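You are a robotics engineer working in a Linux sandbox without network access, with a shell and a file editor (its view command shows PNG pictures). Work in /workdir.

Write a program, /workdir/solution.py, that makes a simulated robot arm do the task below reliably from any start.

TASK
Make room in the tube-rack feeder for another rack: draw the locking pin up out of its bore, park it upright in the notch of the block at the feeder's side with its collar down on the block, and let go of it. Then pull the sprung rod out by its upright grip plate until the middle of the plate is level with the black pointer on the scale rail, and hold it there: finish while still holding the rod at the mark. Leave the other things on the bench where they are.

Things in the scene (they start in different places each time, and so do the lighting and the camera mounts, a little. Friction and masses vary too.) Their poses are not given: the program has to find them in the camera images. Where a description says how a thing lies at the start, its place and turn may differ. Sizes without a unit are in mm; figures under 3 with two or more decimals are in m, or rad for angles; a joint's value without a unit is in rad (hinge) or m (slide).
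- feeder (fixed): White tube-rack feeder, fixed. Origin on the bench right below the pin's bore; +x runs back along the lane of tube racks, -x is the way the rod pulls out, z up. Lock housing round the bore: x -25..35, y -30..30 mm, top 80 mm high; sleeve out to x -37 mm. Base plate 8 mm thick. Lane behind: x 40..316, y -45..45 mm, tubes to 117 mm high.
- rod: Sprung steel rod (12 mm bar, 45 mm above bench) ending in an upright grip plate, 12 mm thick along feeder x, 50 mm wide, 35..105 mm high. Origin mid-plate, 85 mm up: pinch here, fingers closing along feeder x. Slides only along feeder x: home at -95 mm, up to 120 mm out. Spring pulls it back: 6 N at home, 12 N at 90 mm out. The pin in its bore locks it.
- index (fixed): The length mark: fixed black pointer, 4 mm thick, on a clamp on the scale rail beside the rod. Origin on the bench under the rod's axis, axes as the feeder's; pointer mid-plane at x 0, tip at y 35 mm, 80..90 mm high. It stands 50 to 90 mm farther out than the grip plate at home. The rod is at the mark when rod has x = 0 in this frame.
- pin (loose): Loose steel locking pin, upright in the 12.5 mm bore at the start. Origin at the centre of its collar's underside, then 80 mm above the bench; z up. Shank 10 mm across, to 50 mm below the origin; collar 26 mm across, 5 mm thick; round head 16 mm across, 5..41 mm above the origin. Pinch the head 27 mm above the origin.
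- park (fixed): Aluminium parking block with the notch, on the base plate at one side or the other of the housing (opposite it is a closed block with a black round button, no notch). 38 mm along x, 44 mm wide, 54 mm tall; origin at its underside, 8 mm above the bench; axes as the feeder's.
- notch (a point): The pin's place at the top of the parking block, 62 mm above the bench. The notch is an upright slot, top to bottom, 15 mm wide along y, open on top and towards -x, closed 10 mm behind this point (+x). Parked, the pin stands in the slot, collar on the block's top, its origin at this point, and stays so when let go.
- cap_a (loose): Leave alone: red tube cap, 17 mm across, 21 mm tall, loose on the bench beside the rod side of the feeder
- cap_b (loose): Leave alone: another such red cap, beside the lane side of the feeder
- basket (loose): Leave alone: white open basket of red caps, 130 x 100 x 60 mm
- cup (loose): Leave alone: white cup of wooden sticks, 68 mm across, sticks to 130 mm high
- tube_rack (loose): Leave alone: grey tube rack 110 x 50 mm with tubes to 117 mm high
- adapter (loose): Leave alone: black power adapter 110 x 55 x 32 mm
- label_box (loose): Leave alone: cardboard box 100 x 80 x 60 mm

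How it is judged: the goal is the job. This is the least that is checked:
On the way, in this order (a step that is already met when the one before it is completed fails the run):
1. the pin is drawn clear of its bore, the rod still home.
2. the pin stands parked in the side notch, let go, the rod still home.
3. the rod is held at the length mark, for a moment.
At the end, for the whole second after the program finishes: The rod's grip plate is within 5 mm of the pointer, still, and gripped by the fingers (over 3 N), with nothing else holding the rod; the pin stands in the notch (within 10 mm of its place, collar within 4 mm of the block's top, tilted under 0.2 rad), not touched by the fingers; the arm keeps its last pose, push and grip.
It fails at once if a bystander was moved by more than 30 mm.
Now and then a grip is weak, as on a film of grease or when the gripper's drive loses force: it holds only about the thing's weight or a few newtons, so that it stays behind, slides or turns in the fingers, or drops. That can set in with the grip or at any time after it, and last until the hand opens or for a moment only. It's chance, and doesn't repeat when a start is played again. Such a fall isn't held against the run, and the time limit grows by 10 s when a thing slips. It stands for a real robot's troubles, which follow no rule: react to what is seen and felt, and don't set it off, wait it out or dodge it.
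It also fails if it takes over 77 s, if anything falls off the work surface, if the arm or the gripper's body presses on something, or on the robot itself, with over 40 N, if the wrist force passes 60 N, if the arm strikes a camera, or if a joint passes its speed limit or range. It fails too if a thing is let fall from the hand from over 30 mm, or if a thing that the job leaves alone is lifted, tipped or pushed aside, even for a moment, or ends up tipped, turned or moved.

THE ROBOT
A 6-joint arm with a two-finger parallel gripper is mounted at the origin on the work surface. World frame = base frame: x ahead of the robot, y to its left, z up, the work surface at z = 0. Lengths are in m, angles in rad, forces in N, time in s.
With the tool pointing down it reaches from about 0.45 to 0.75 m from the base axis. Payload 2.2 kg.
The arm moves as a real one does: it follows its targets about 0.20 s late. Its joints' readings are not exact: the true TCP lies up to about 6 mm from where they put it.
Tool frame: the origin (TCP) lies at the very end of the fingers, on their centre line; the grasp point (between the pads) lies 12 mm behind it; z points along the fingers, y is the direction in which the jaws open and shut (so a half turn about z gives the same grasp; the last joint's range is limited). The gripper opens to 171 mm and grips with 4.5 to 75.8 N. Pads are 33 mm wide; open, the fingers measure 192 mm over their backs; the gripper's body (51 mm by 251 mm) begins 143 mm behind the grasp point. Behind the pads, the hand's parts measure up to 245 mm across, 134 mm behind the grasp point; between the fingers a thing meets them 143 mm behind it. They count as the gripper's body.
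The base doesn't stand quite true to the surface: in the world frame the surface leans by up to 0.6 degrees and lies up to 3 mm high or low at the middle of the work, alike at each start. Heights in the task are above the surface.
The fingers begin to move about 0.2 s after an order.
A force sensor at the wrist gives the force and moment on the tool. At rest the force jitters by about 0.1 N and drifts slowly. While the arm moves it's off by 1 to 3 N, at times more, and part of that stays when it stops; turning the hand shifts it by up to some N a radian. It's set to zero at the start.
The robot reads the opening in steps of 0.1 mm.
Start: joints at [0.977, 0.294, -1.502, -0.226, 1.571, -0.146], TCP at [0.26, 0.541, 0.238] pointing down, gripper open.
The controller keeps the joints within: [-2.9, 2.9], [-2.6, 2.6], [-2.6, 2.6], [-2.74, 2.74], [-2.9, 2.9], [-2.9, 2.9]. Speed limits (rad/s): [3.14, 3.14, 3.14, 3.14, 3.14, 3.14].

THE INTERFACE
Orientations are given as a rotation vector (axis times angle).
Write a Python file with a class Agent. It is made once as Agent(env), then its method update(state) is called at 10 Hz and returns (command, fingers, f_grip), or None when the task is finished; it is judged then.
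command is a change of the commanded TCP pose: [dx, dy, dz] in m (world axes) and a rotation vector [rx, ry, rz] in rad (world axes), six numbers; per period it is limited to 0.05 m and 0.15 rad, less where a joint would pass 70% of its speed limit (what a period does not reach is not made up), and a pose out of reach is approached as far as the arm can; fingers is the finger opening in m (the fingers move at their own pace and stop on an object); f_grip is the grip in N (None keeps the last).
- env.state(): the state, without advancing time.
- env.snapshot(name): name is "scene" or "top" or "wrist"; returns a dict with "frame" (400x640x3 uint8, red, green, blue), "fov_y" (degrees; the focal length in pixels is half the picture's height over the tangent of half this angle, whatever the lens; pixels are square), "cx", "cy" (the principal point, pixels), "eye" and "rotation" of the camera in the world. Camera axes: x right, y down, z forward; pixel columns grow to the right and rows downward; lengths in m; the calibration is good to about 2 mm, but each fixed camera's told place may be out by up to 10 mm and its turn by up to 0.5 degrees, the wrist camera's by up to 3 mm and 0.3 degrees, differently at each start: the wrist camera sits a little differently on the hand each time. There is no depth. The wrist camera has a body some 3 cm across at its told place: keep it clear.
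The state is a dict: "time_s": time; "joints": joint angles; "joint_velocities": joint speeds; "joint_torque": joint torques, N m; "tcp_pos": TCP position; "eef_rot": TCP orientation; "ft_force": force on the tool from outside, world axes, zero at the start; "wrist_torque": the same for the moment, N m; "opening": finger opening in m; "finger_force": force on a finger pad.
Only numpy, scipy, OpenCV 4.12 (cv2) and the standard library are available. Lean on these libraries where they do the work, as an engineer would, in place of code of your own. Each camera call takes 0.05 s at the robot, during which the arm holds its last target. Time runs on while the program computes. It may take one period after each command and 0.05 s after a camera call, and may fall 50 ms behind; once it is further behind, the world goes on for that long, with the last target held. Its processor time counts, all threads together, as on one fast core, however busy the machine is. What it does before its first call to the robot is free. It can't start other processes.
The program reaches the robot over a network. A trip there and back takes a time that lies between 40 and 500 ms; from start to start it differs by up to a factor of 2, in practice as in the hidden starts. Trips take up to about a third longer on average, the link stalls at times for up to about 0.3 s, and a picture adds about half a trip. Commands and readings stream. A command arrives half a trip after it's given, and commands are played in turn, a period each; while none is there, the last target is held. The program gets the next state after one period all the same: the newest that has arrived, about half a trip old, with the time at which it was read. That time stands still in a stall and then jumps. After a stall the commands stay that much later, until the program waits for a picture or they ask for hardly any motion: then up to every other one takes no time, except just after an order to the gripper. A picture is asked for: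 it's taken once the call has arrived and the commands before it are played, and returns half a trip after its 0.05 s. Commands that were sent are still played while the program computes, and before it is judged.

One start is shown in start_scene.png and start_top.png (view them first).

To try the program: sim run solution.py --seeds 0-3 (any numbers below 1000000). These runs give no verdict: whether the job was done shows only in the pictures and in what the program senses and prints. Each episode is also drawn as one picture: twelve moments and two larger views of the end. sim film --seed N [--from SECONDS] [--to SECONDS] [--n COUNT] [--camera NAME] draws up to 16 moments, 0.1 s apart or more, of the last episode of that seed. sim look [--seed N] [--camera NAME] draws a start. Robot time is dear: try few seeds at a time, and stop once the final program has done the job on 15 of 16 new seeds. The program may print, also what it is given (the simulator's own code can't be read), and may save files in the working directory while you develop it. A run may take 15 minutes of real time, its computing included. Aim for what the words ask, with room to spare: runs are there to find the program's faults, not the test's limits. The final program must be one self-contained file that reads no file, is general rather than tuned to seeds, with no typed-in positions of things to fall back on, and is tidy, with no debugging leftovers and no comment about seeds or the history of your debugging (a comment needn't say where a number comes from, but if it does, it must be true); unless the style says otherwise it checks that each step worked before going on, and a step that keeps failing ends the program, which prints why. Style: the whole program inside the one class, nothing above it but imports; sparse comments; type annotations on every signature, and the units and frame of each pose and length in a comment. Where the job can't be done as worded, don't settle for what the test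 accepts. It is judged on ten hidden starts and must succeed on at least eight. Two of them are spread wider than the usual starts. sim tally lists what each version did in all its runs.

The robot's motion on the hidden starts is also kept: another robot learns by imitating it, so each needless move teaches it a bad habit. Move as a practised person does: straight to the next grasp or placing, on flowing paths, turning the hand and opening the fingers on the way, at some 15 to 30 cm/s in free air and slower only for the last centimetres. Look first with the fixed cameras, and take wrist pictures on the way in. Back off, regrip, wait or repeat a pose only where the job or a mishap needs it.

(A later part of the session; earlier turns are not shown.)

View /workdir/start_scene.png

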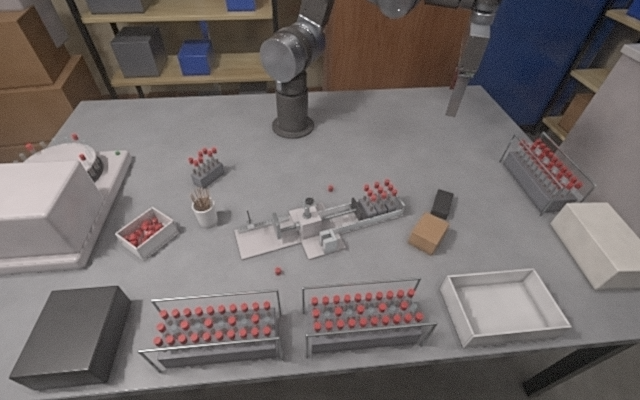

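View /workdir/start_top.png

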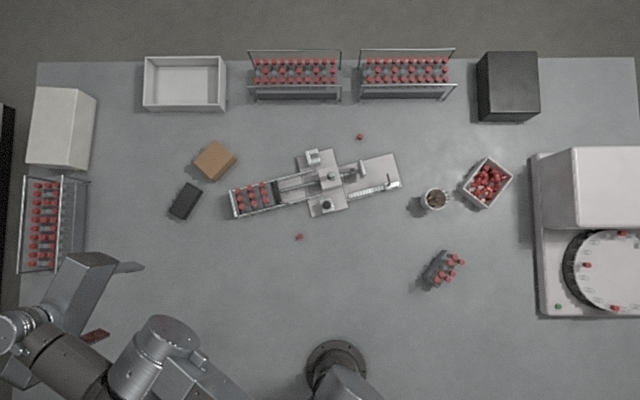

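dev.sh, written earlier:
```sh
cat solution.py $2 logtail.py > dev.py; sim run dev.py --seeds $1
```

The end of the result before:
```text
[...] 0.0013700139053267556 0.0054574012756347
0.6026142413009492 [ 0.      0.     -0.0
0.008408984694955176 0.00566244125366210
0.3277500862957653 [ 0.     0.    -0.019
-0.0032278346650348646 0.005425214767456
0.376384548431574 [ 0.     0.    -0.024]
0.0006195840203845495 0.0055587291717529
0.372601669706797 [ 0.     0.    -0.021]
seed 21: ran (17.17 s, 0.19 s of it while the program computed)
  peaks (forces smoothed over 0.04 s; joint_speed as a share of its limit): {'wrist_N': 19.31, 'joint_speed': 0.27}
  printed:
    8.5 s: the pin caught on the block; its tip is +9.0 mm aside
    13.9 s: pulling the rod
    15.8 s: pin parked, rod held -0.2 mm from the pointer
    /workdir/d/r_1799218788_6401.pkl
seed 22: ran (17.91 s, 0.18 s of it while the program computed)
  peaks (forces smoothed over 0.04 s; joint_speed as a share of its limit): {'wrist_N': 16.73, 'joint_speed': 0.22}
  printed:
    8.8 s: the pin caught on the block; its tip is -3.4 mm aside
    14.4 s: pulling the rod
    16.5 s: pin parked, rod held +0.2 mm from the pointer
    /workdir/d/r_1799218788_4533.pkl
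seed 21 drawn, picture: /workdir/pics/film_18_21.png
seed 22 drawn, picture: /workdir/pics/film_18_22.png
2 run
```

```bash
cd /workdir; awk 'length>100{print FILENAME": "FNR}' solution.py; sim run solution.py --seeds 100-107
```

```text
solution.py: 408
seed 100: ran (15.23 s, 0.24 s of it while the program computed)
  peaks (forces smoothed over 0.04 s; joint_speed as a share of its limit): {'wrist_N': 16.45, 'joint_speed': 0.29}
  printed:
    12.0 s: pulling the rod
    13.8 s: pin parked, rod held -0.0 mm from the pointer
seed 101: ran (15.49 s, 0.19 s of it while the program computed)
  peaks (forces smoothed over 0.04 s; joint_speed as a share of its limit): {'wrist_N': 15.83, 'joint_speed': 0.21}
  printed:
    11.9 s: pulling the rod
    14.1 s: pin parked, rod held -0.9 mm from the pointer
seed 102: ran (15.39 s, 0.2 s of it while the program computed)
  peaks (forces smoothed over 0.04 s; joint_speed as a share of its limit): {'wrist_N': 13.84, 'joint_speed': 0.25}
  printed:
    12.0 s: pulling the rod
    14.0 s: pin parked, rod held +0.4 mm from the pointer
seed 103: ran (15.51 s, 0.19 s of it while the program computed)
  peaks (forces smoothed over 0.04 s; joint_speed as a share of its limit): {'wrist_N': 14.51, 'joint_speed': 0.22}
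  printed:
    12.3 s: pulling the rod
    14.1 s: pin parked, rod held -0.4 mm from the pointer
seed 104: ran (15.18 s, 0.25 s of it while the program computed)
  peaks (forces smoothed over 0.04 s; joint_speed as a share of its limit): {'wrist_N': 11.41, 'joint_speed': 0.26}
  printed:
    11.8 s: pulling the rod
    13.8 s: pin parked, rod held -0.1 mm from the pointer
seed 105: ran (14.78 s, 0.25 s of it while the program computed)
  peaks (forces smoothed over 0.04 s; joint_speed as a share of its limit): {'wrist_N': 17.07, 'joint_speed': 0.19}
  printed:
    11.5 s: pulling the rod
    13.4 s: pin parked, rod held +0.7 mm from the pointer
seed 106: ran (15.32 s, 0.27 s of it while the program computed)
  peaks (forces smoothed over 0.04 s; joint_speed as a share of its limit): {'wrist_N': 12.54, 'joint_speed': 0.23}
  printed:
    12.3 s: pulling the rod
    13.9 s: pin parked, rod held +0.7 mm from the pointer
seed 107: ran (15.43 s, 0.25 s of it while the program computed)
  peaks (forces smoothed over 0.04 s; joint_speed as a share of its limit): {'wrist_N': 16.6, 'joint_speed': 0.22}
  printed:
    11.9 s: pulling the rod
    14.0 s: pin parked, rod held +0.1 mm from the pointer
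seed 100 drawn, picture: /workdir/pics/film_26_100.png
seed 101 drawn, picture: /workdir/pics/film_26_101.png
seed 102 drawn, picture: /workdir/pics/film_26_102.png
seed 103 drawn, picture: /workdir/pics/film_26_103.png
seed 104 drawn, picture: /workdir/pics/film_26_104.png
seed 105 drawn, picture: /workdir/pics/film_26_105.png
seed 106 drawn, picture: /workdir/pics/film_26_106.png
seed 107 drawn, picture: /workdir/pics/film_26_107.png
8 run
```

```bash
cd /workdir; sim run solution.py --seeds 108-115; python3 -c "
import cv2,numpy as np,glob
for k,r in enumerate((range(100,108),range(108,116))):
    Z=[cv2.resize(cv2.imread(glob.glob(f'pics/film_*_{s}.png')[0])[675:],None,fx=.8,fy=.8,interpolation=cv2.INTER_AREA) for s in r]
    cv2.imwrite(f'm{k}.png',np.vstack([np.hstack(Z[i:i+2]) for i in range(0,8,2)]))"
```

View /workdir/m0.png

View /workdir/m1.png

```text
seed 108: ran (15.92 s, 0.25 s of it while the program computed)
  peaks (forces smoothed over 0.04 s; joint_speed as a share of its limit): {'wrist_N': 15.68, 'joint_speed': 0.19}
  printed:
    12.3 s: pulling the rod
    14.5 s: pin parked, rod held +1.3 mm from the pointer
seed 109: ran (15.58 s, 0.19 s of it while the program computed)
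  peaks (forces smoothed over 0.04 s; joint_speed as a share of its limit): {'wrist_N': 10.79, 'joint_speed': 0.25}
  printed:
    12.3 s: pulling the rod
    14.2 s: pin parked, rod held +0.2 mm from the pointer
seed 110: ran (15.72 s, 0.24 s of it while the program computed)
  peaks (forces smoothed over 0.04 s; joint_speed as a share of its limit): {'wrist_N': 15.84, 'joint_speed': 0.23}
  printed:
    12.1 s: pulling the rod
    14.3 s: pin parked, rod held +0.8 mm from the pointer
seed 111: ran (16.04 s, 0.25 s of it while the program computed)
  peaks (forces smoothed over 0.04 s; joint_speed as a share of its limit): {'wrist_N': 17.12, 'joint_speed': 0.21}
  printed:
    12.7 s: pulling the rod
    14.6 s: pin parked, rod held -1.5 mm from the pointer
seed 112: ran (15.68 s, 0.18 s of it while the program computed)
  peaks (forces smoothed over 0.04 s; joint_speed as a share of its limit): {'wrist_N': 16.6, 'joint_speed': 0.2}
  printed:
    12.0 s: pulling the rod
    14.3 s: pin parked, rod held +0.9 mm from the pointer
seed 113: ran (16.11 s, 0.26 s of it while the program computed)
  peaks (forces smoothed over 0.04 s; joint_speed as a share of its limit): {'wrist_N': 15.25, 'joint_speed': 0.21}
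  printed:
    12.6 s: pulling the rod
    14.7 s: pin parked, rod held +0.2 mm from the pointer
seed 114: ran (15.46 s, 0.25 s of it while the program computed)
  peaks (forces smoothed over 0.04 s; joint_speed as a share of its limit): {'wrist_N': 17.47, 'joint_speed': 0.19}
  printed:
    12.1 s: pulling the rod
    14.1 s: pin parked, rod held +0.3 mm from the pointer
seed 115: ran (15.22 s, 0.24 s of it while the program computed)
  peaks (forces smoothed over 0.04 s; joint_speed as a share of its limit): {'wrist_N': 19.56, 'joint_speed': 0.21}
  printed:
    11.7 s: pulling the rod
    13.9 s: pin parked, rod held -0.0 mm from the pointer
seed 108 drawn, picture: /workdir/pics/film_34_108.png
seed 109 drawn, picture: /workdir/pics/film_34_109.png
seed 110 drawn, picture: /workdir/pics/film_34_110.png
seed 111 drawn, picture: /workdir/pics/film_34_111.png
seed 112 drawn, picture: /workdir/pics/film_34_112.png
seed 113 drawn, picture: /workdir/pics/film_34_113.png
seed 114 drawn, picture: /workdir/pics/film_34_114.png
seed 115 drawn, picture: /workdir/pics/film_34_115.png
8 run
```

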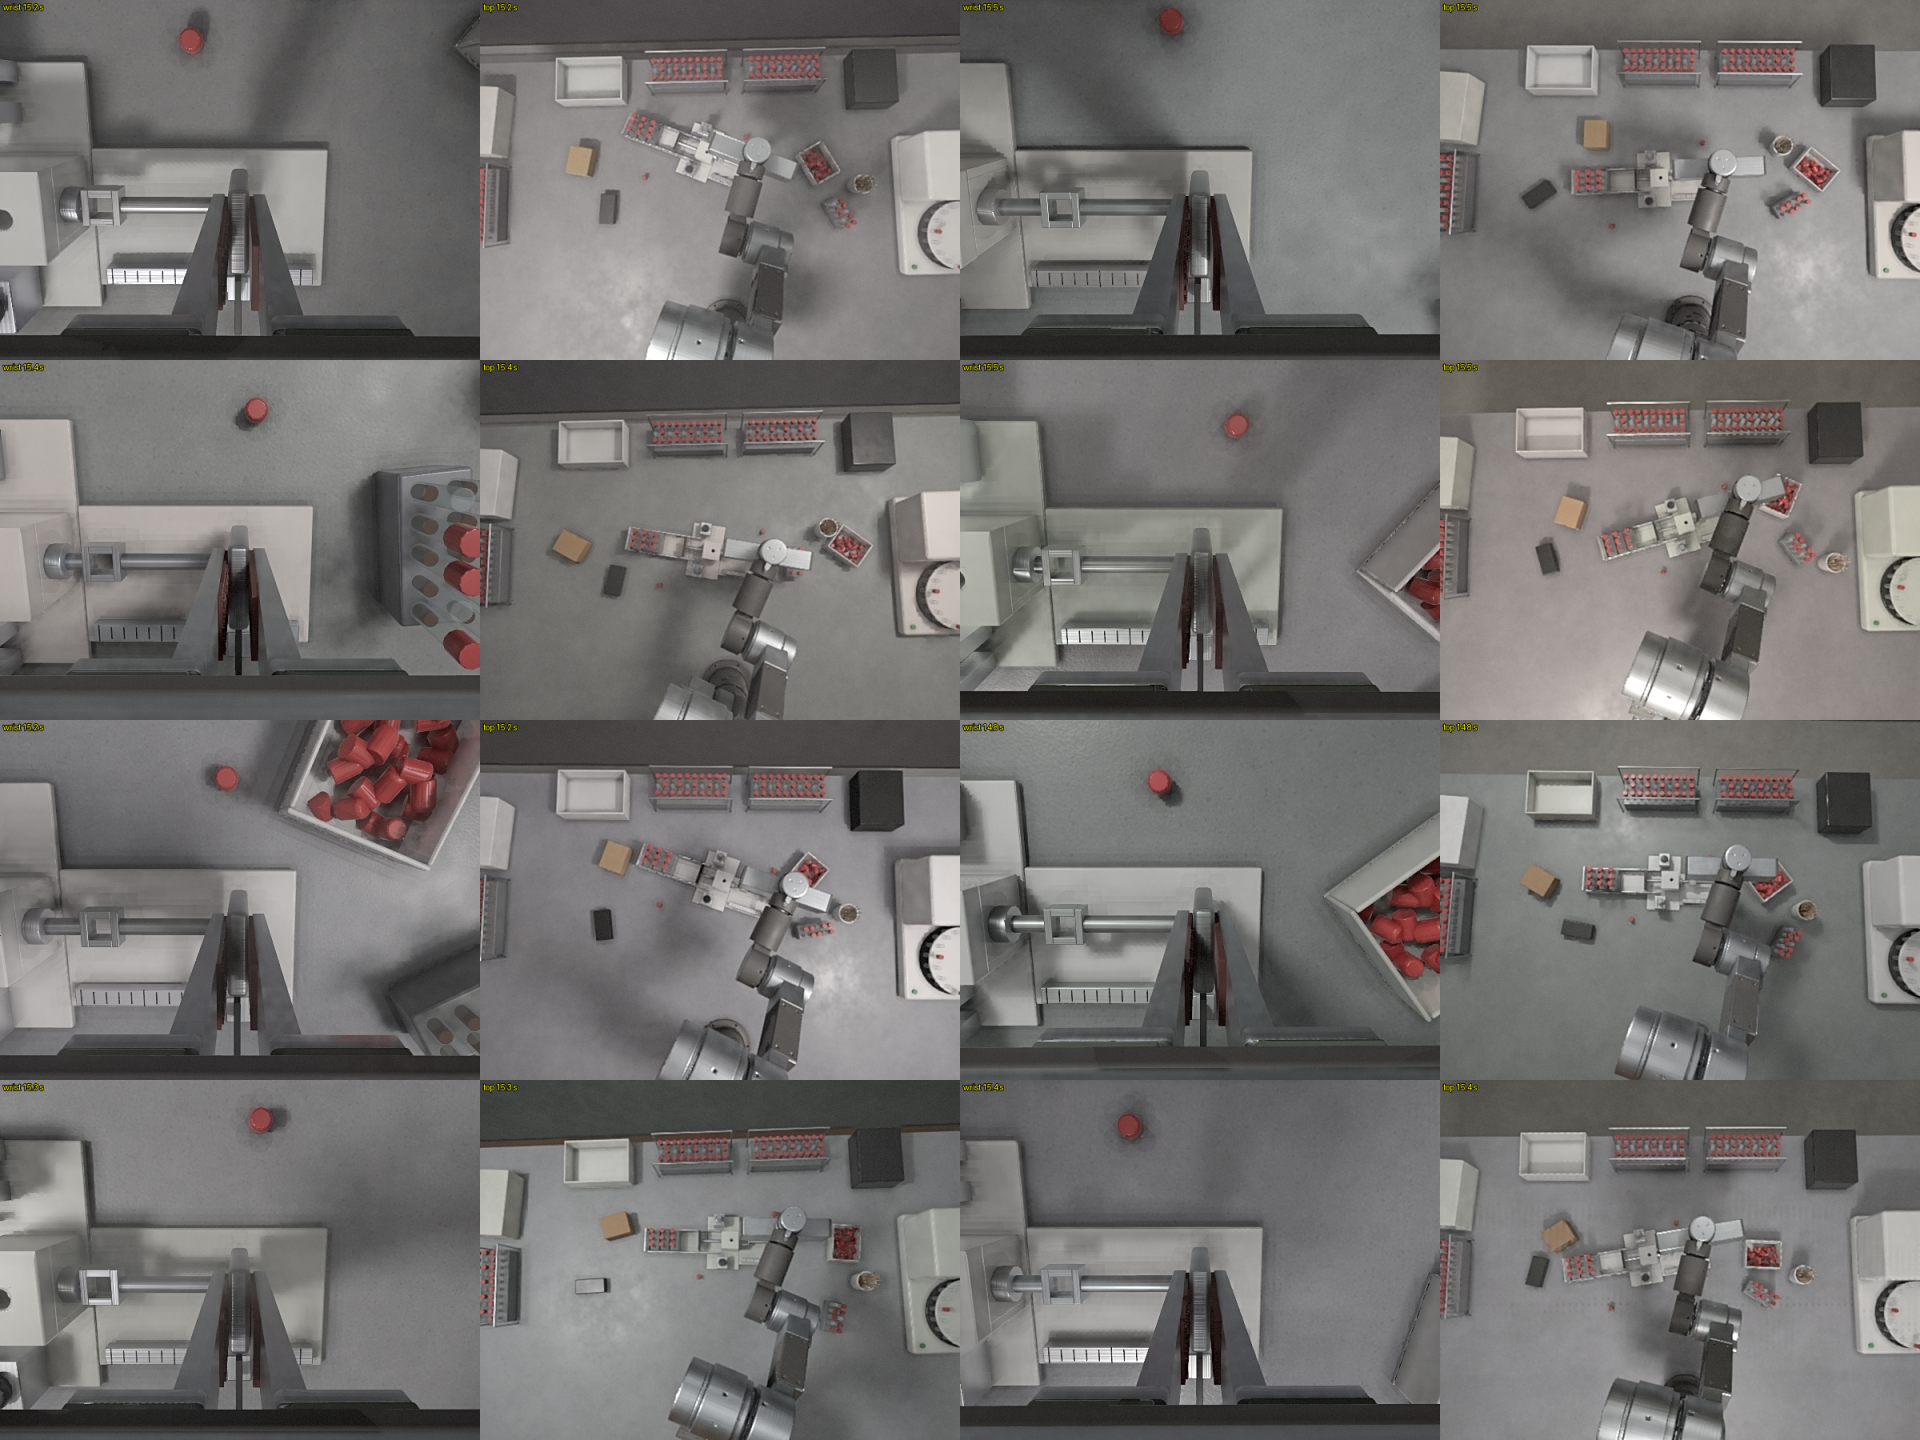

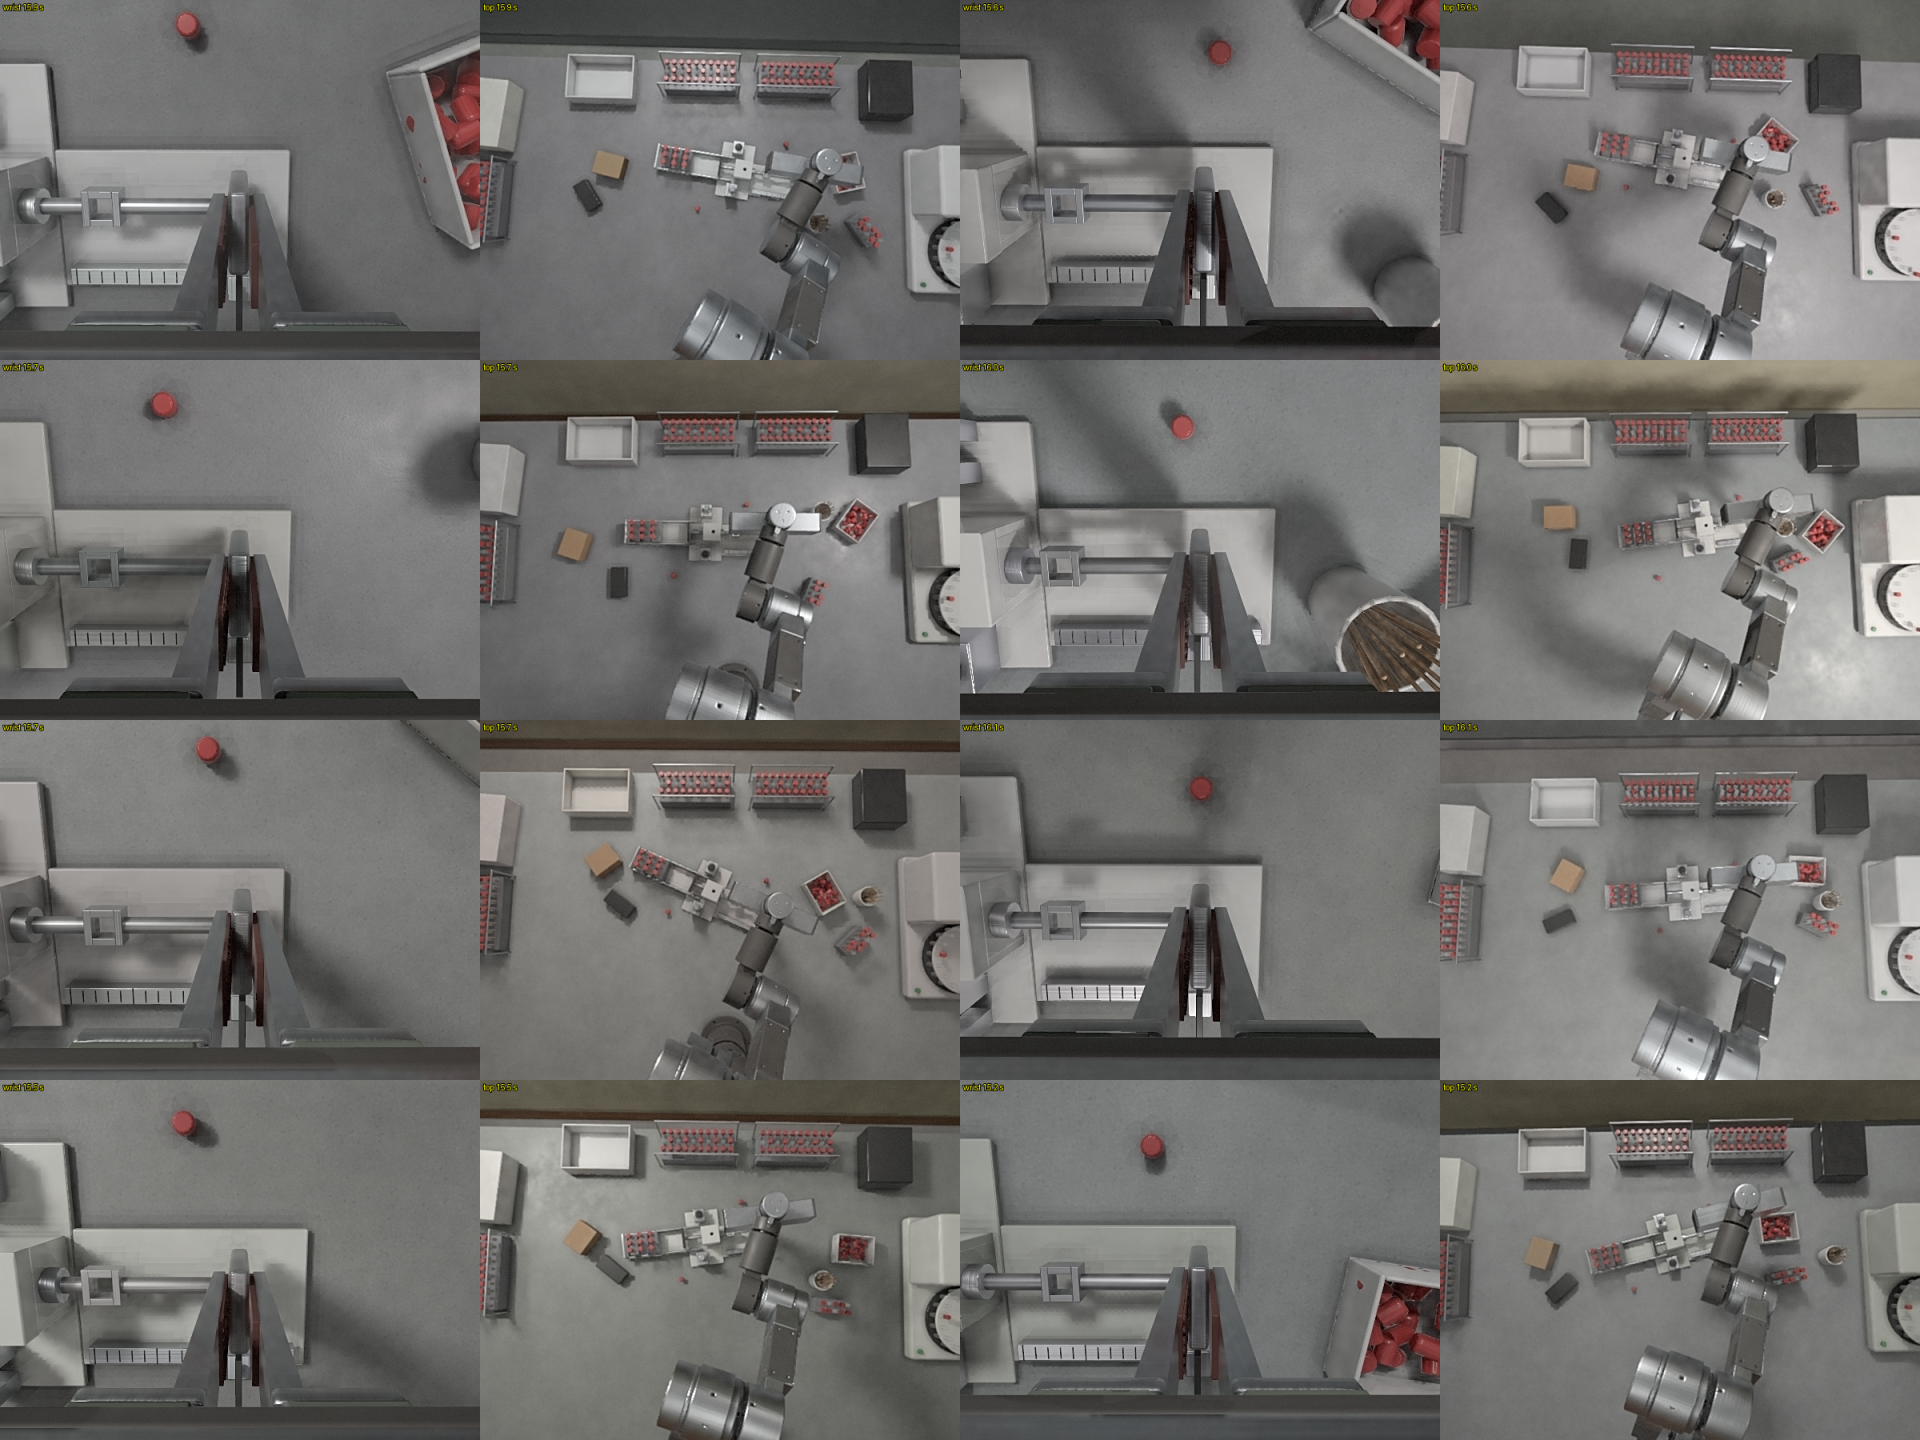

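```bash
cd /workdir; for s in $(seq 100 115); do sim film --seed $s --from 14.5 --to 14.7 --n 1 --camera scene; done | sed 's/picture: //' > l.txt; python3 -c "
import cv2,numpy as np
Z=[cv2.imread(f.strip()) for f in open('l.txt')]; h,w=Z[0].shape[:2]; print(h,w)
Z=[cv2.resize(z[int(.38*h):int(.72*h),int(.3*w):int(.68*w)],(480,300),interpolation=cv2.INTER_CUBIC) for z in Z]
cv2.imwrite('m.png',np.vstack([np.hstack(Z[i:i+4]) for i in range(0,16,4)]))"; sim tally; grep -n "print\|seed\|lambda\|open(" solution.py
```

View /workdir/m.png

```text
450 1200
version 1, explore.py: 1 runs, on seeds 3; peak wrist force 1 N, highest fall 0 mm, largest shift of a thing to be left alone 0 mm
version 2, dev.py: 1 runs, on seeds 1; peak wrist force 32 N, highest fall 0 mm, largest shift of a thing to be left alone 0 mm
version 3, dev.py: 3 runs, on seeds 3-5; peak wrist force 18 N, highest fall 0 mm, largest shift of a thing to be left alone 0 mm
version 4, dev.py: 6 runs, on seeds 10-15; peak wrist force 18 N, highest fall 0 mm, largest shift of a thing to be left alone 0 mm
version 5, dev.py: 1 runs, on seeds 20; peak wrist force 19 N, highest fall 29 mm, largest shift of a thing to be left alone 0 mm
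version 6, dev.py: 1 runs, on seeds 21; peak wrist force 14 N, highest fall 0 mm, largest shift of a thing to be left alone 0 mm
version 7, dev.py: 1 runs, on seeds 21; peak wrist force 20 N, highest fall 0 mm, largest shift of a thing to be left alone 0 mm
version 8, dev.py: 2 runs, on seeds 21-22; peak wrist force 23 N, highest fall 12 mm, largest shift of a thing to be left alone 0 mm
version 9, dev.py: 2 runs, on seeds 21-22; peak wrist force 19 N, highest fall 0 mm, largest shift of a thing to be left alone 0 mm
version 10, solution.py as it stands: 16 runs, on seeds 100-115; peak wrist force 20 N, highest fall 0 mm, largest shift of a thing to be left alone 0 mm
83:        print(f"{self.state['time_s']:.1f} s: {news}")
```

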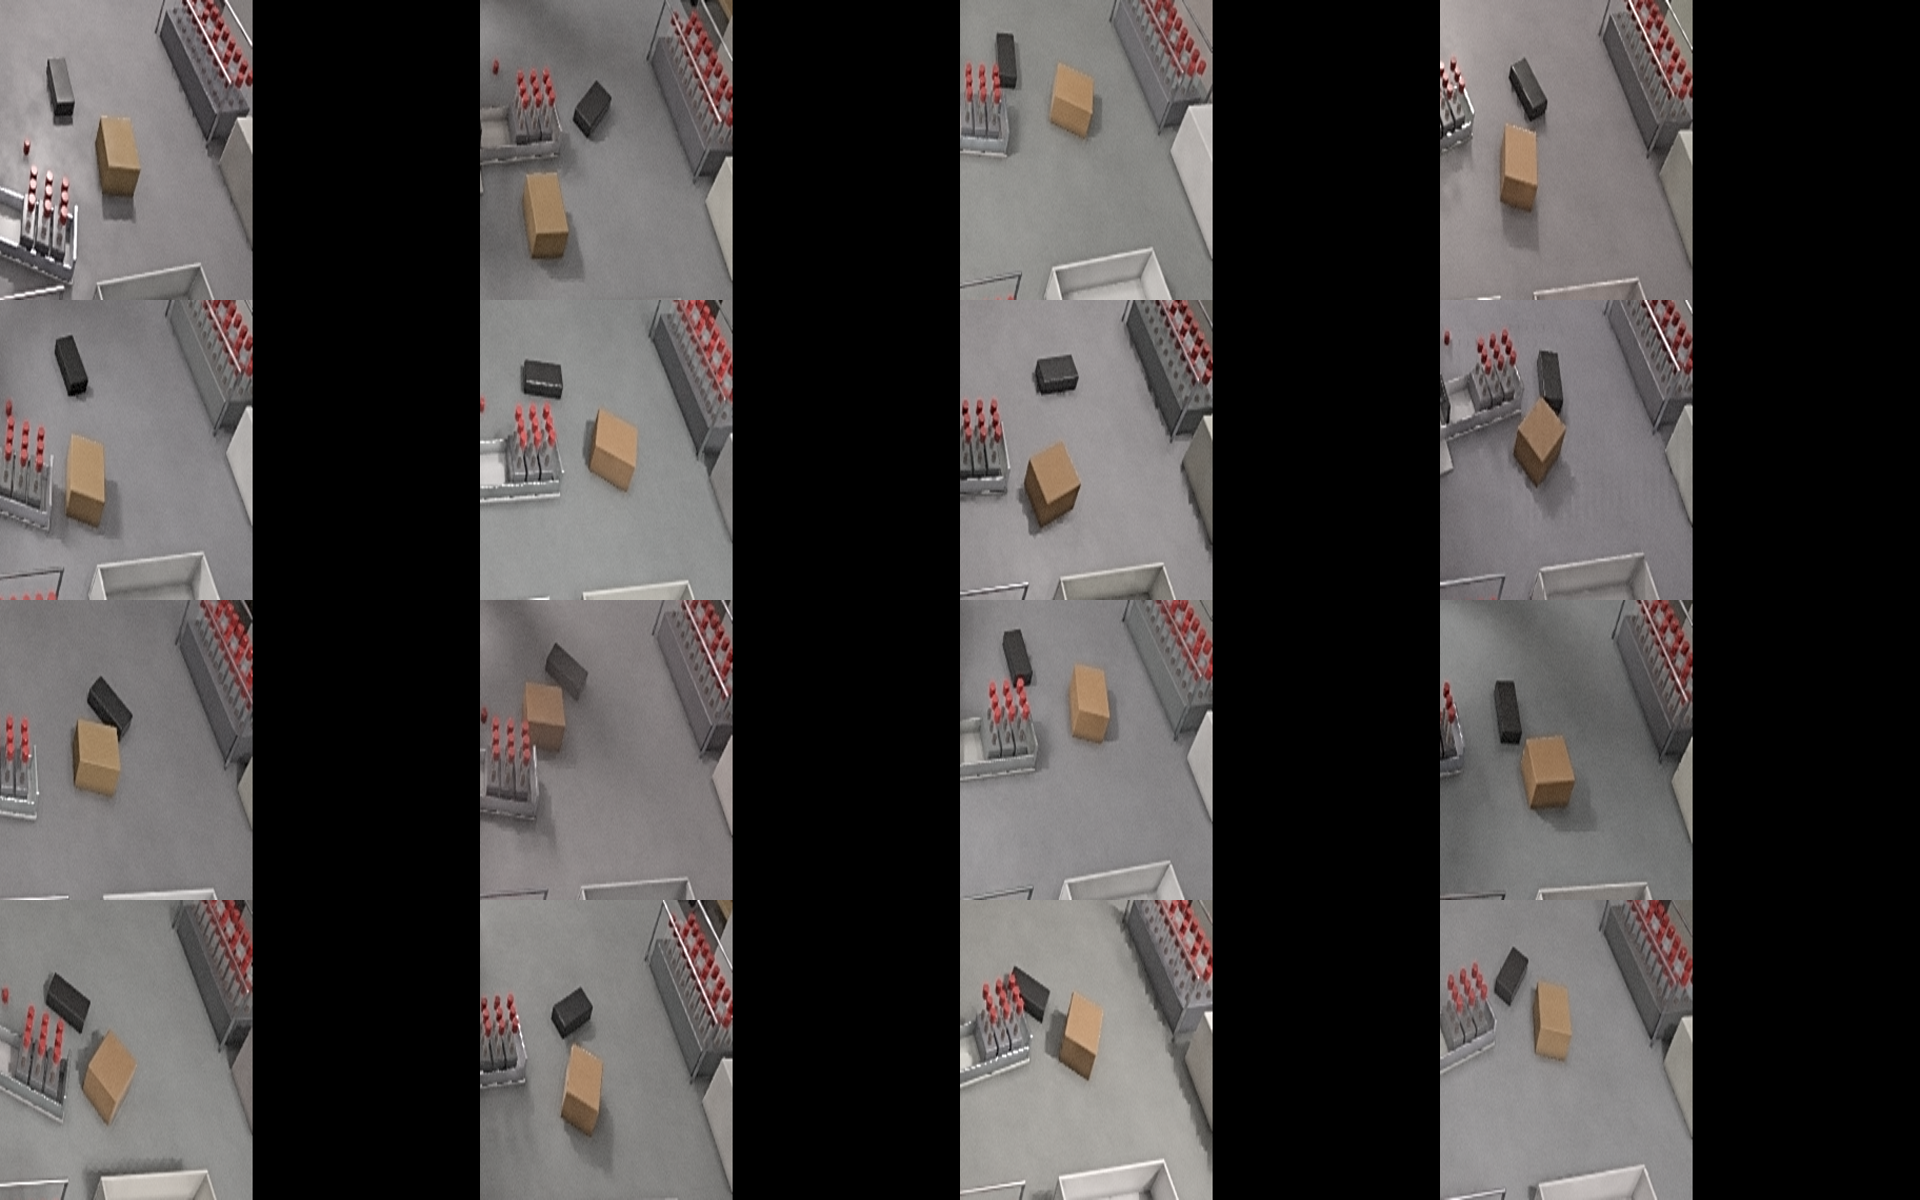

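```bash
cd /workdir; python3 -c "
import cv2,numpy as np
Z=[cv2.imread(f.strip()) for f in open('l.txt')]
Z=[cv2.resize(z[190:320,190:400],(480,300),interpolation=cv2.INTER_CUBIC) for z in Z]
cv2.imwrite('m.png',np.vstack([np.hstack(Z[i:i+4]) for i in range(0,16,4)]))"; mkdir -p dev; mv d tops explore.py u.py off.py logtail.py dev.sh dev.py lg.py sh.py ev*.py i?.py inj.py t.py l.txt m0.png m1.png dev/; rm -rf __pycache__; ls
```

View /workdir/m.png

```text
dev
m.png
pics
solution.py
start_scene.png
start_top.png
```

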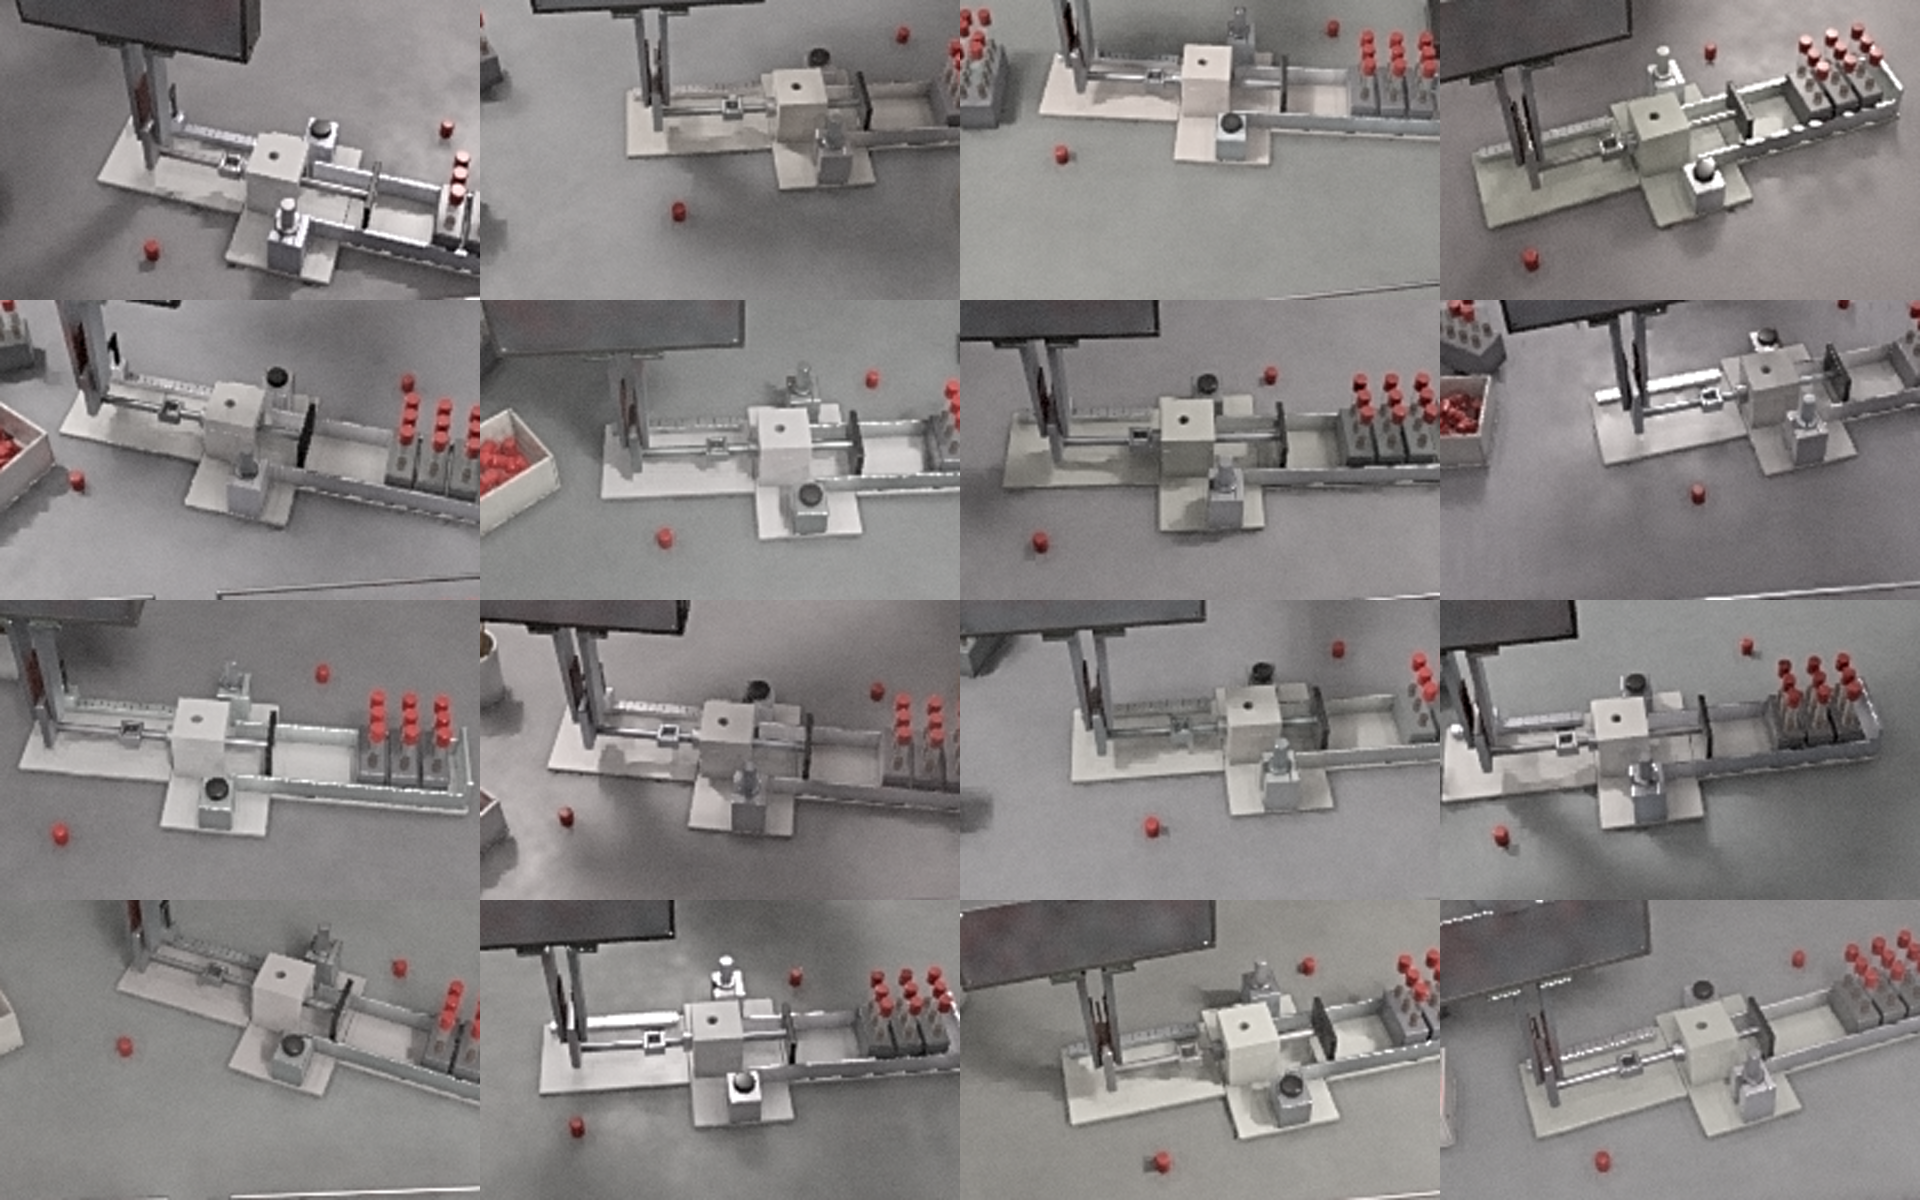

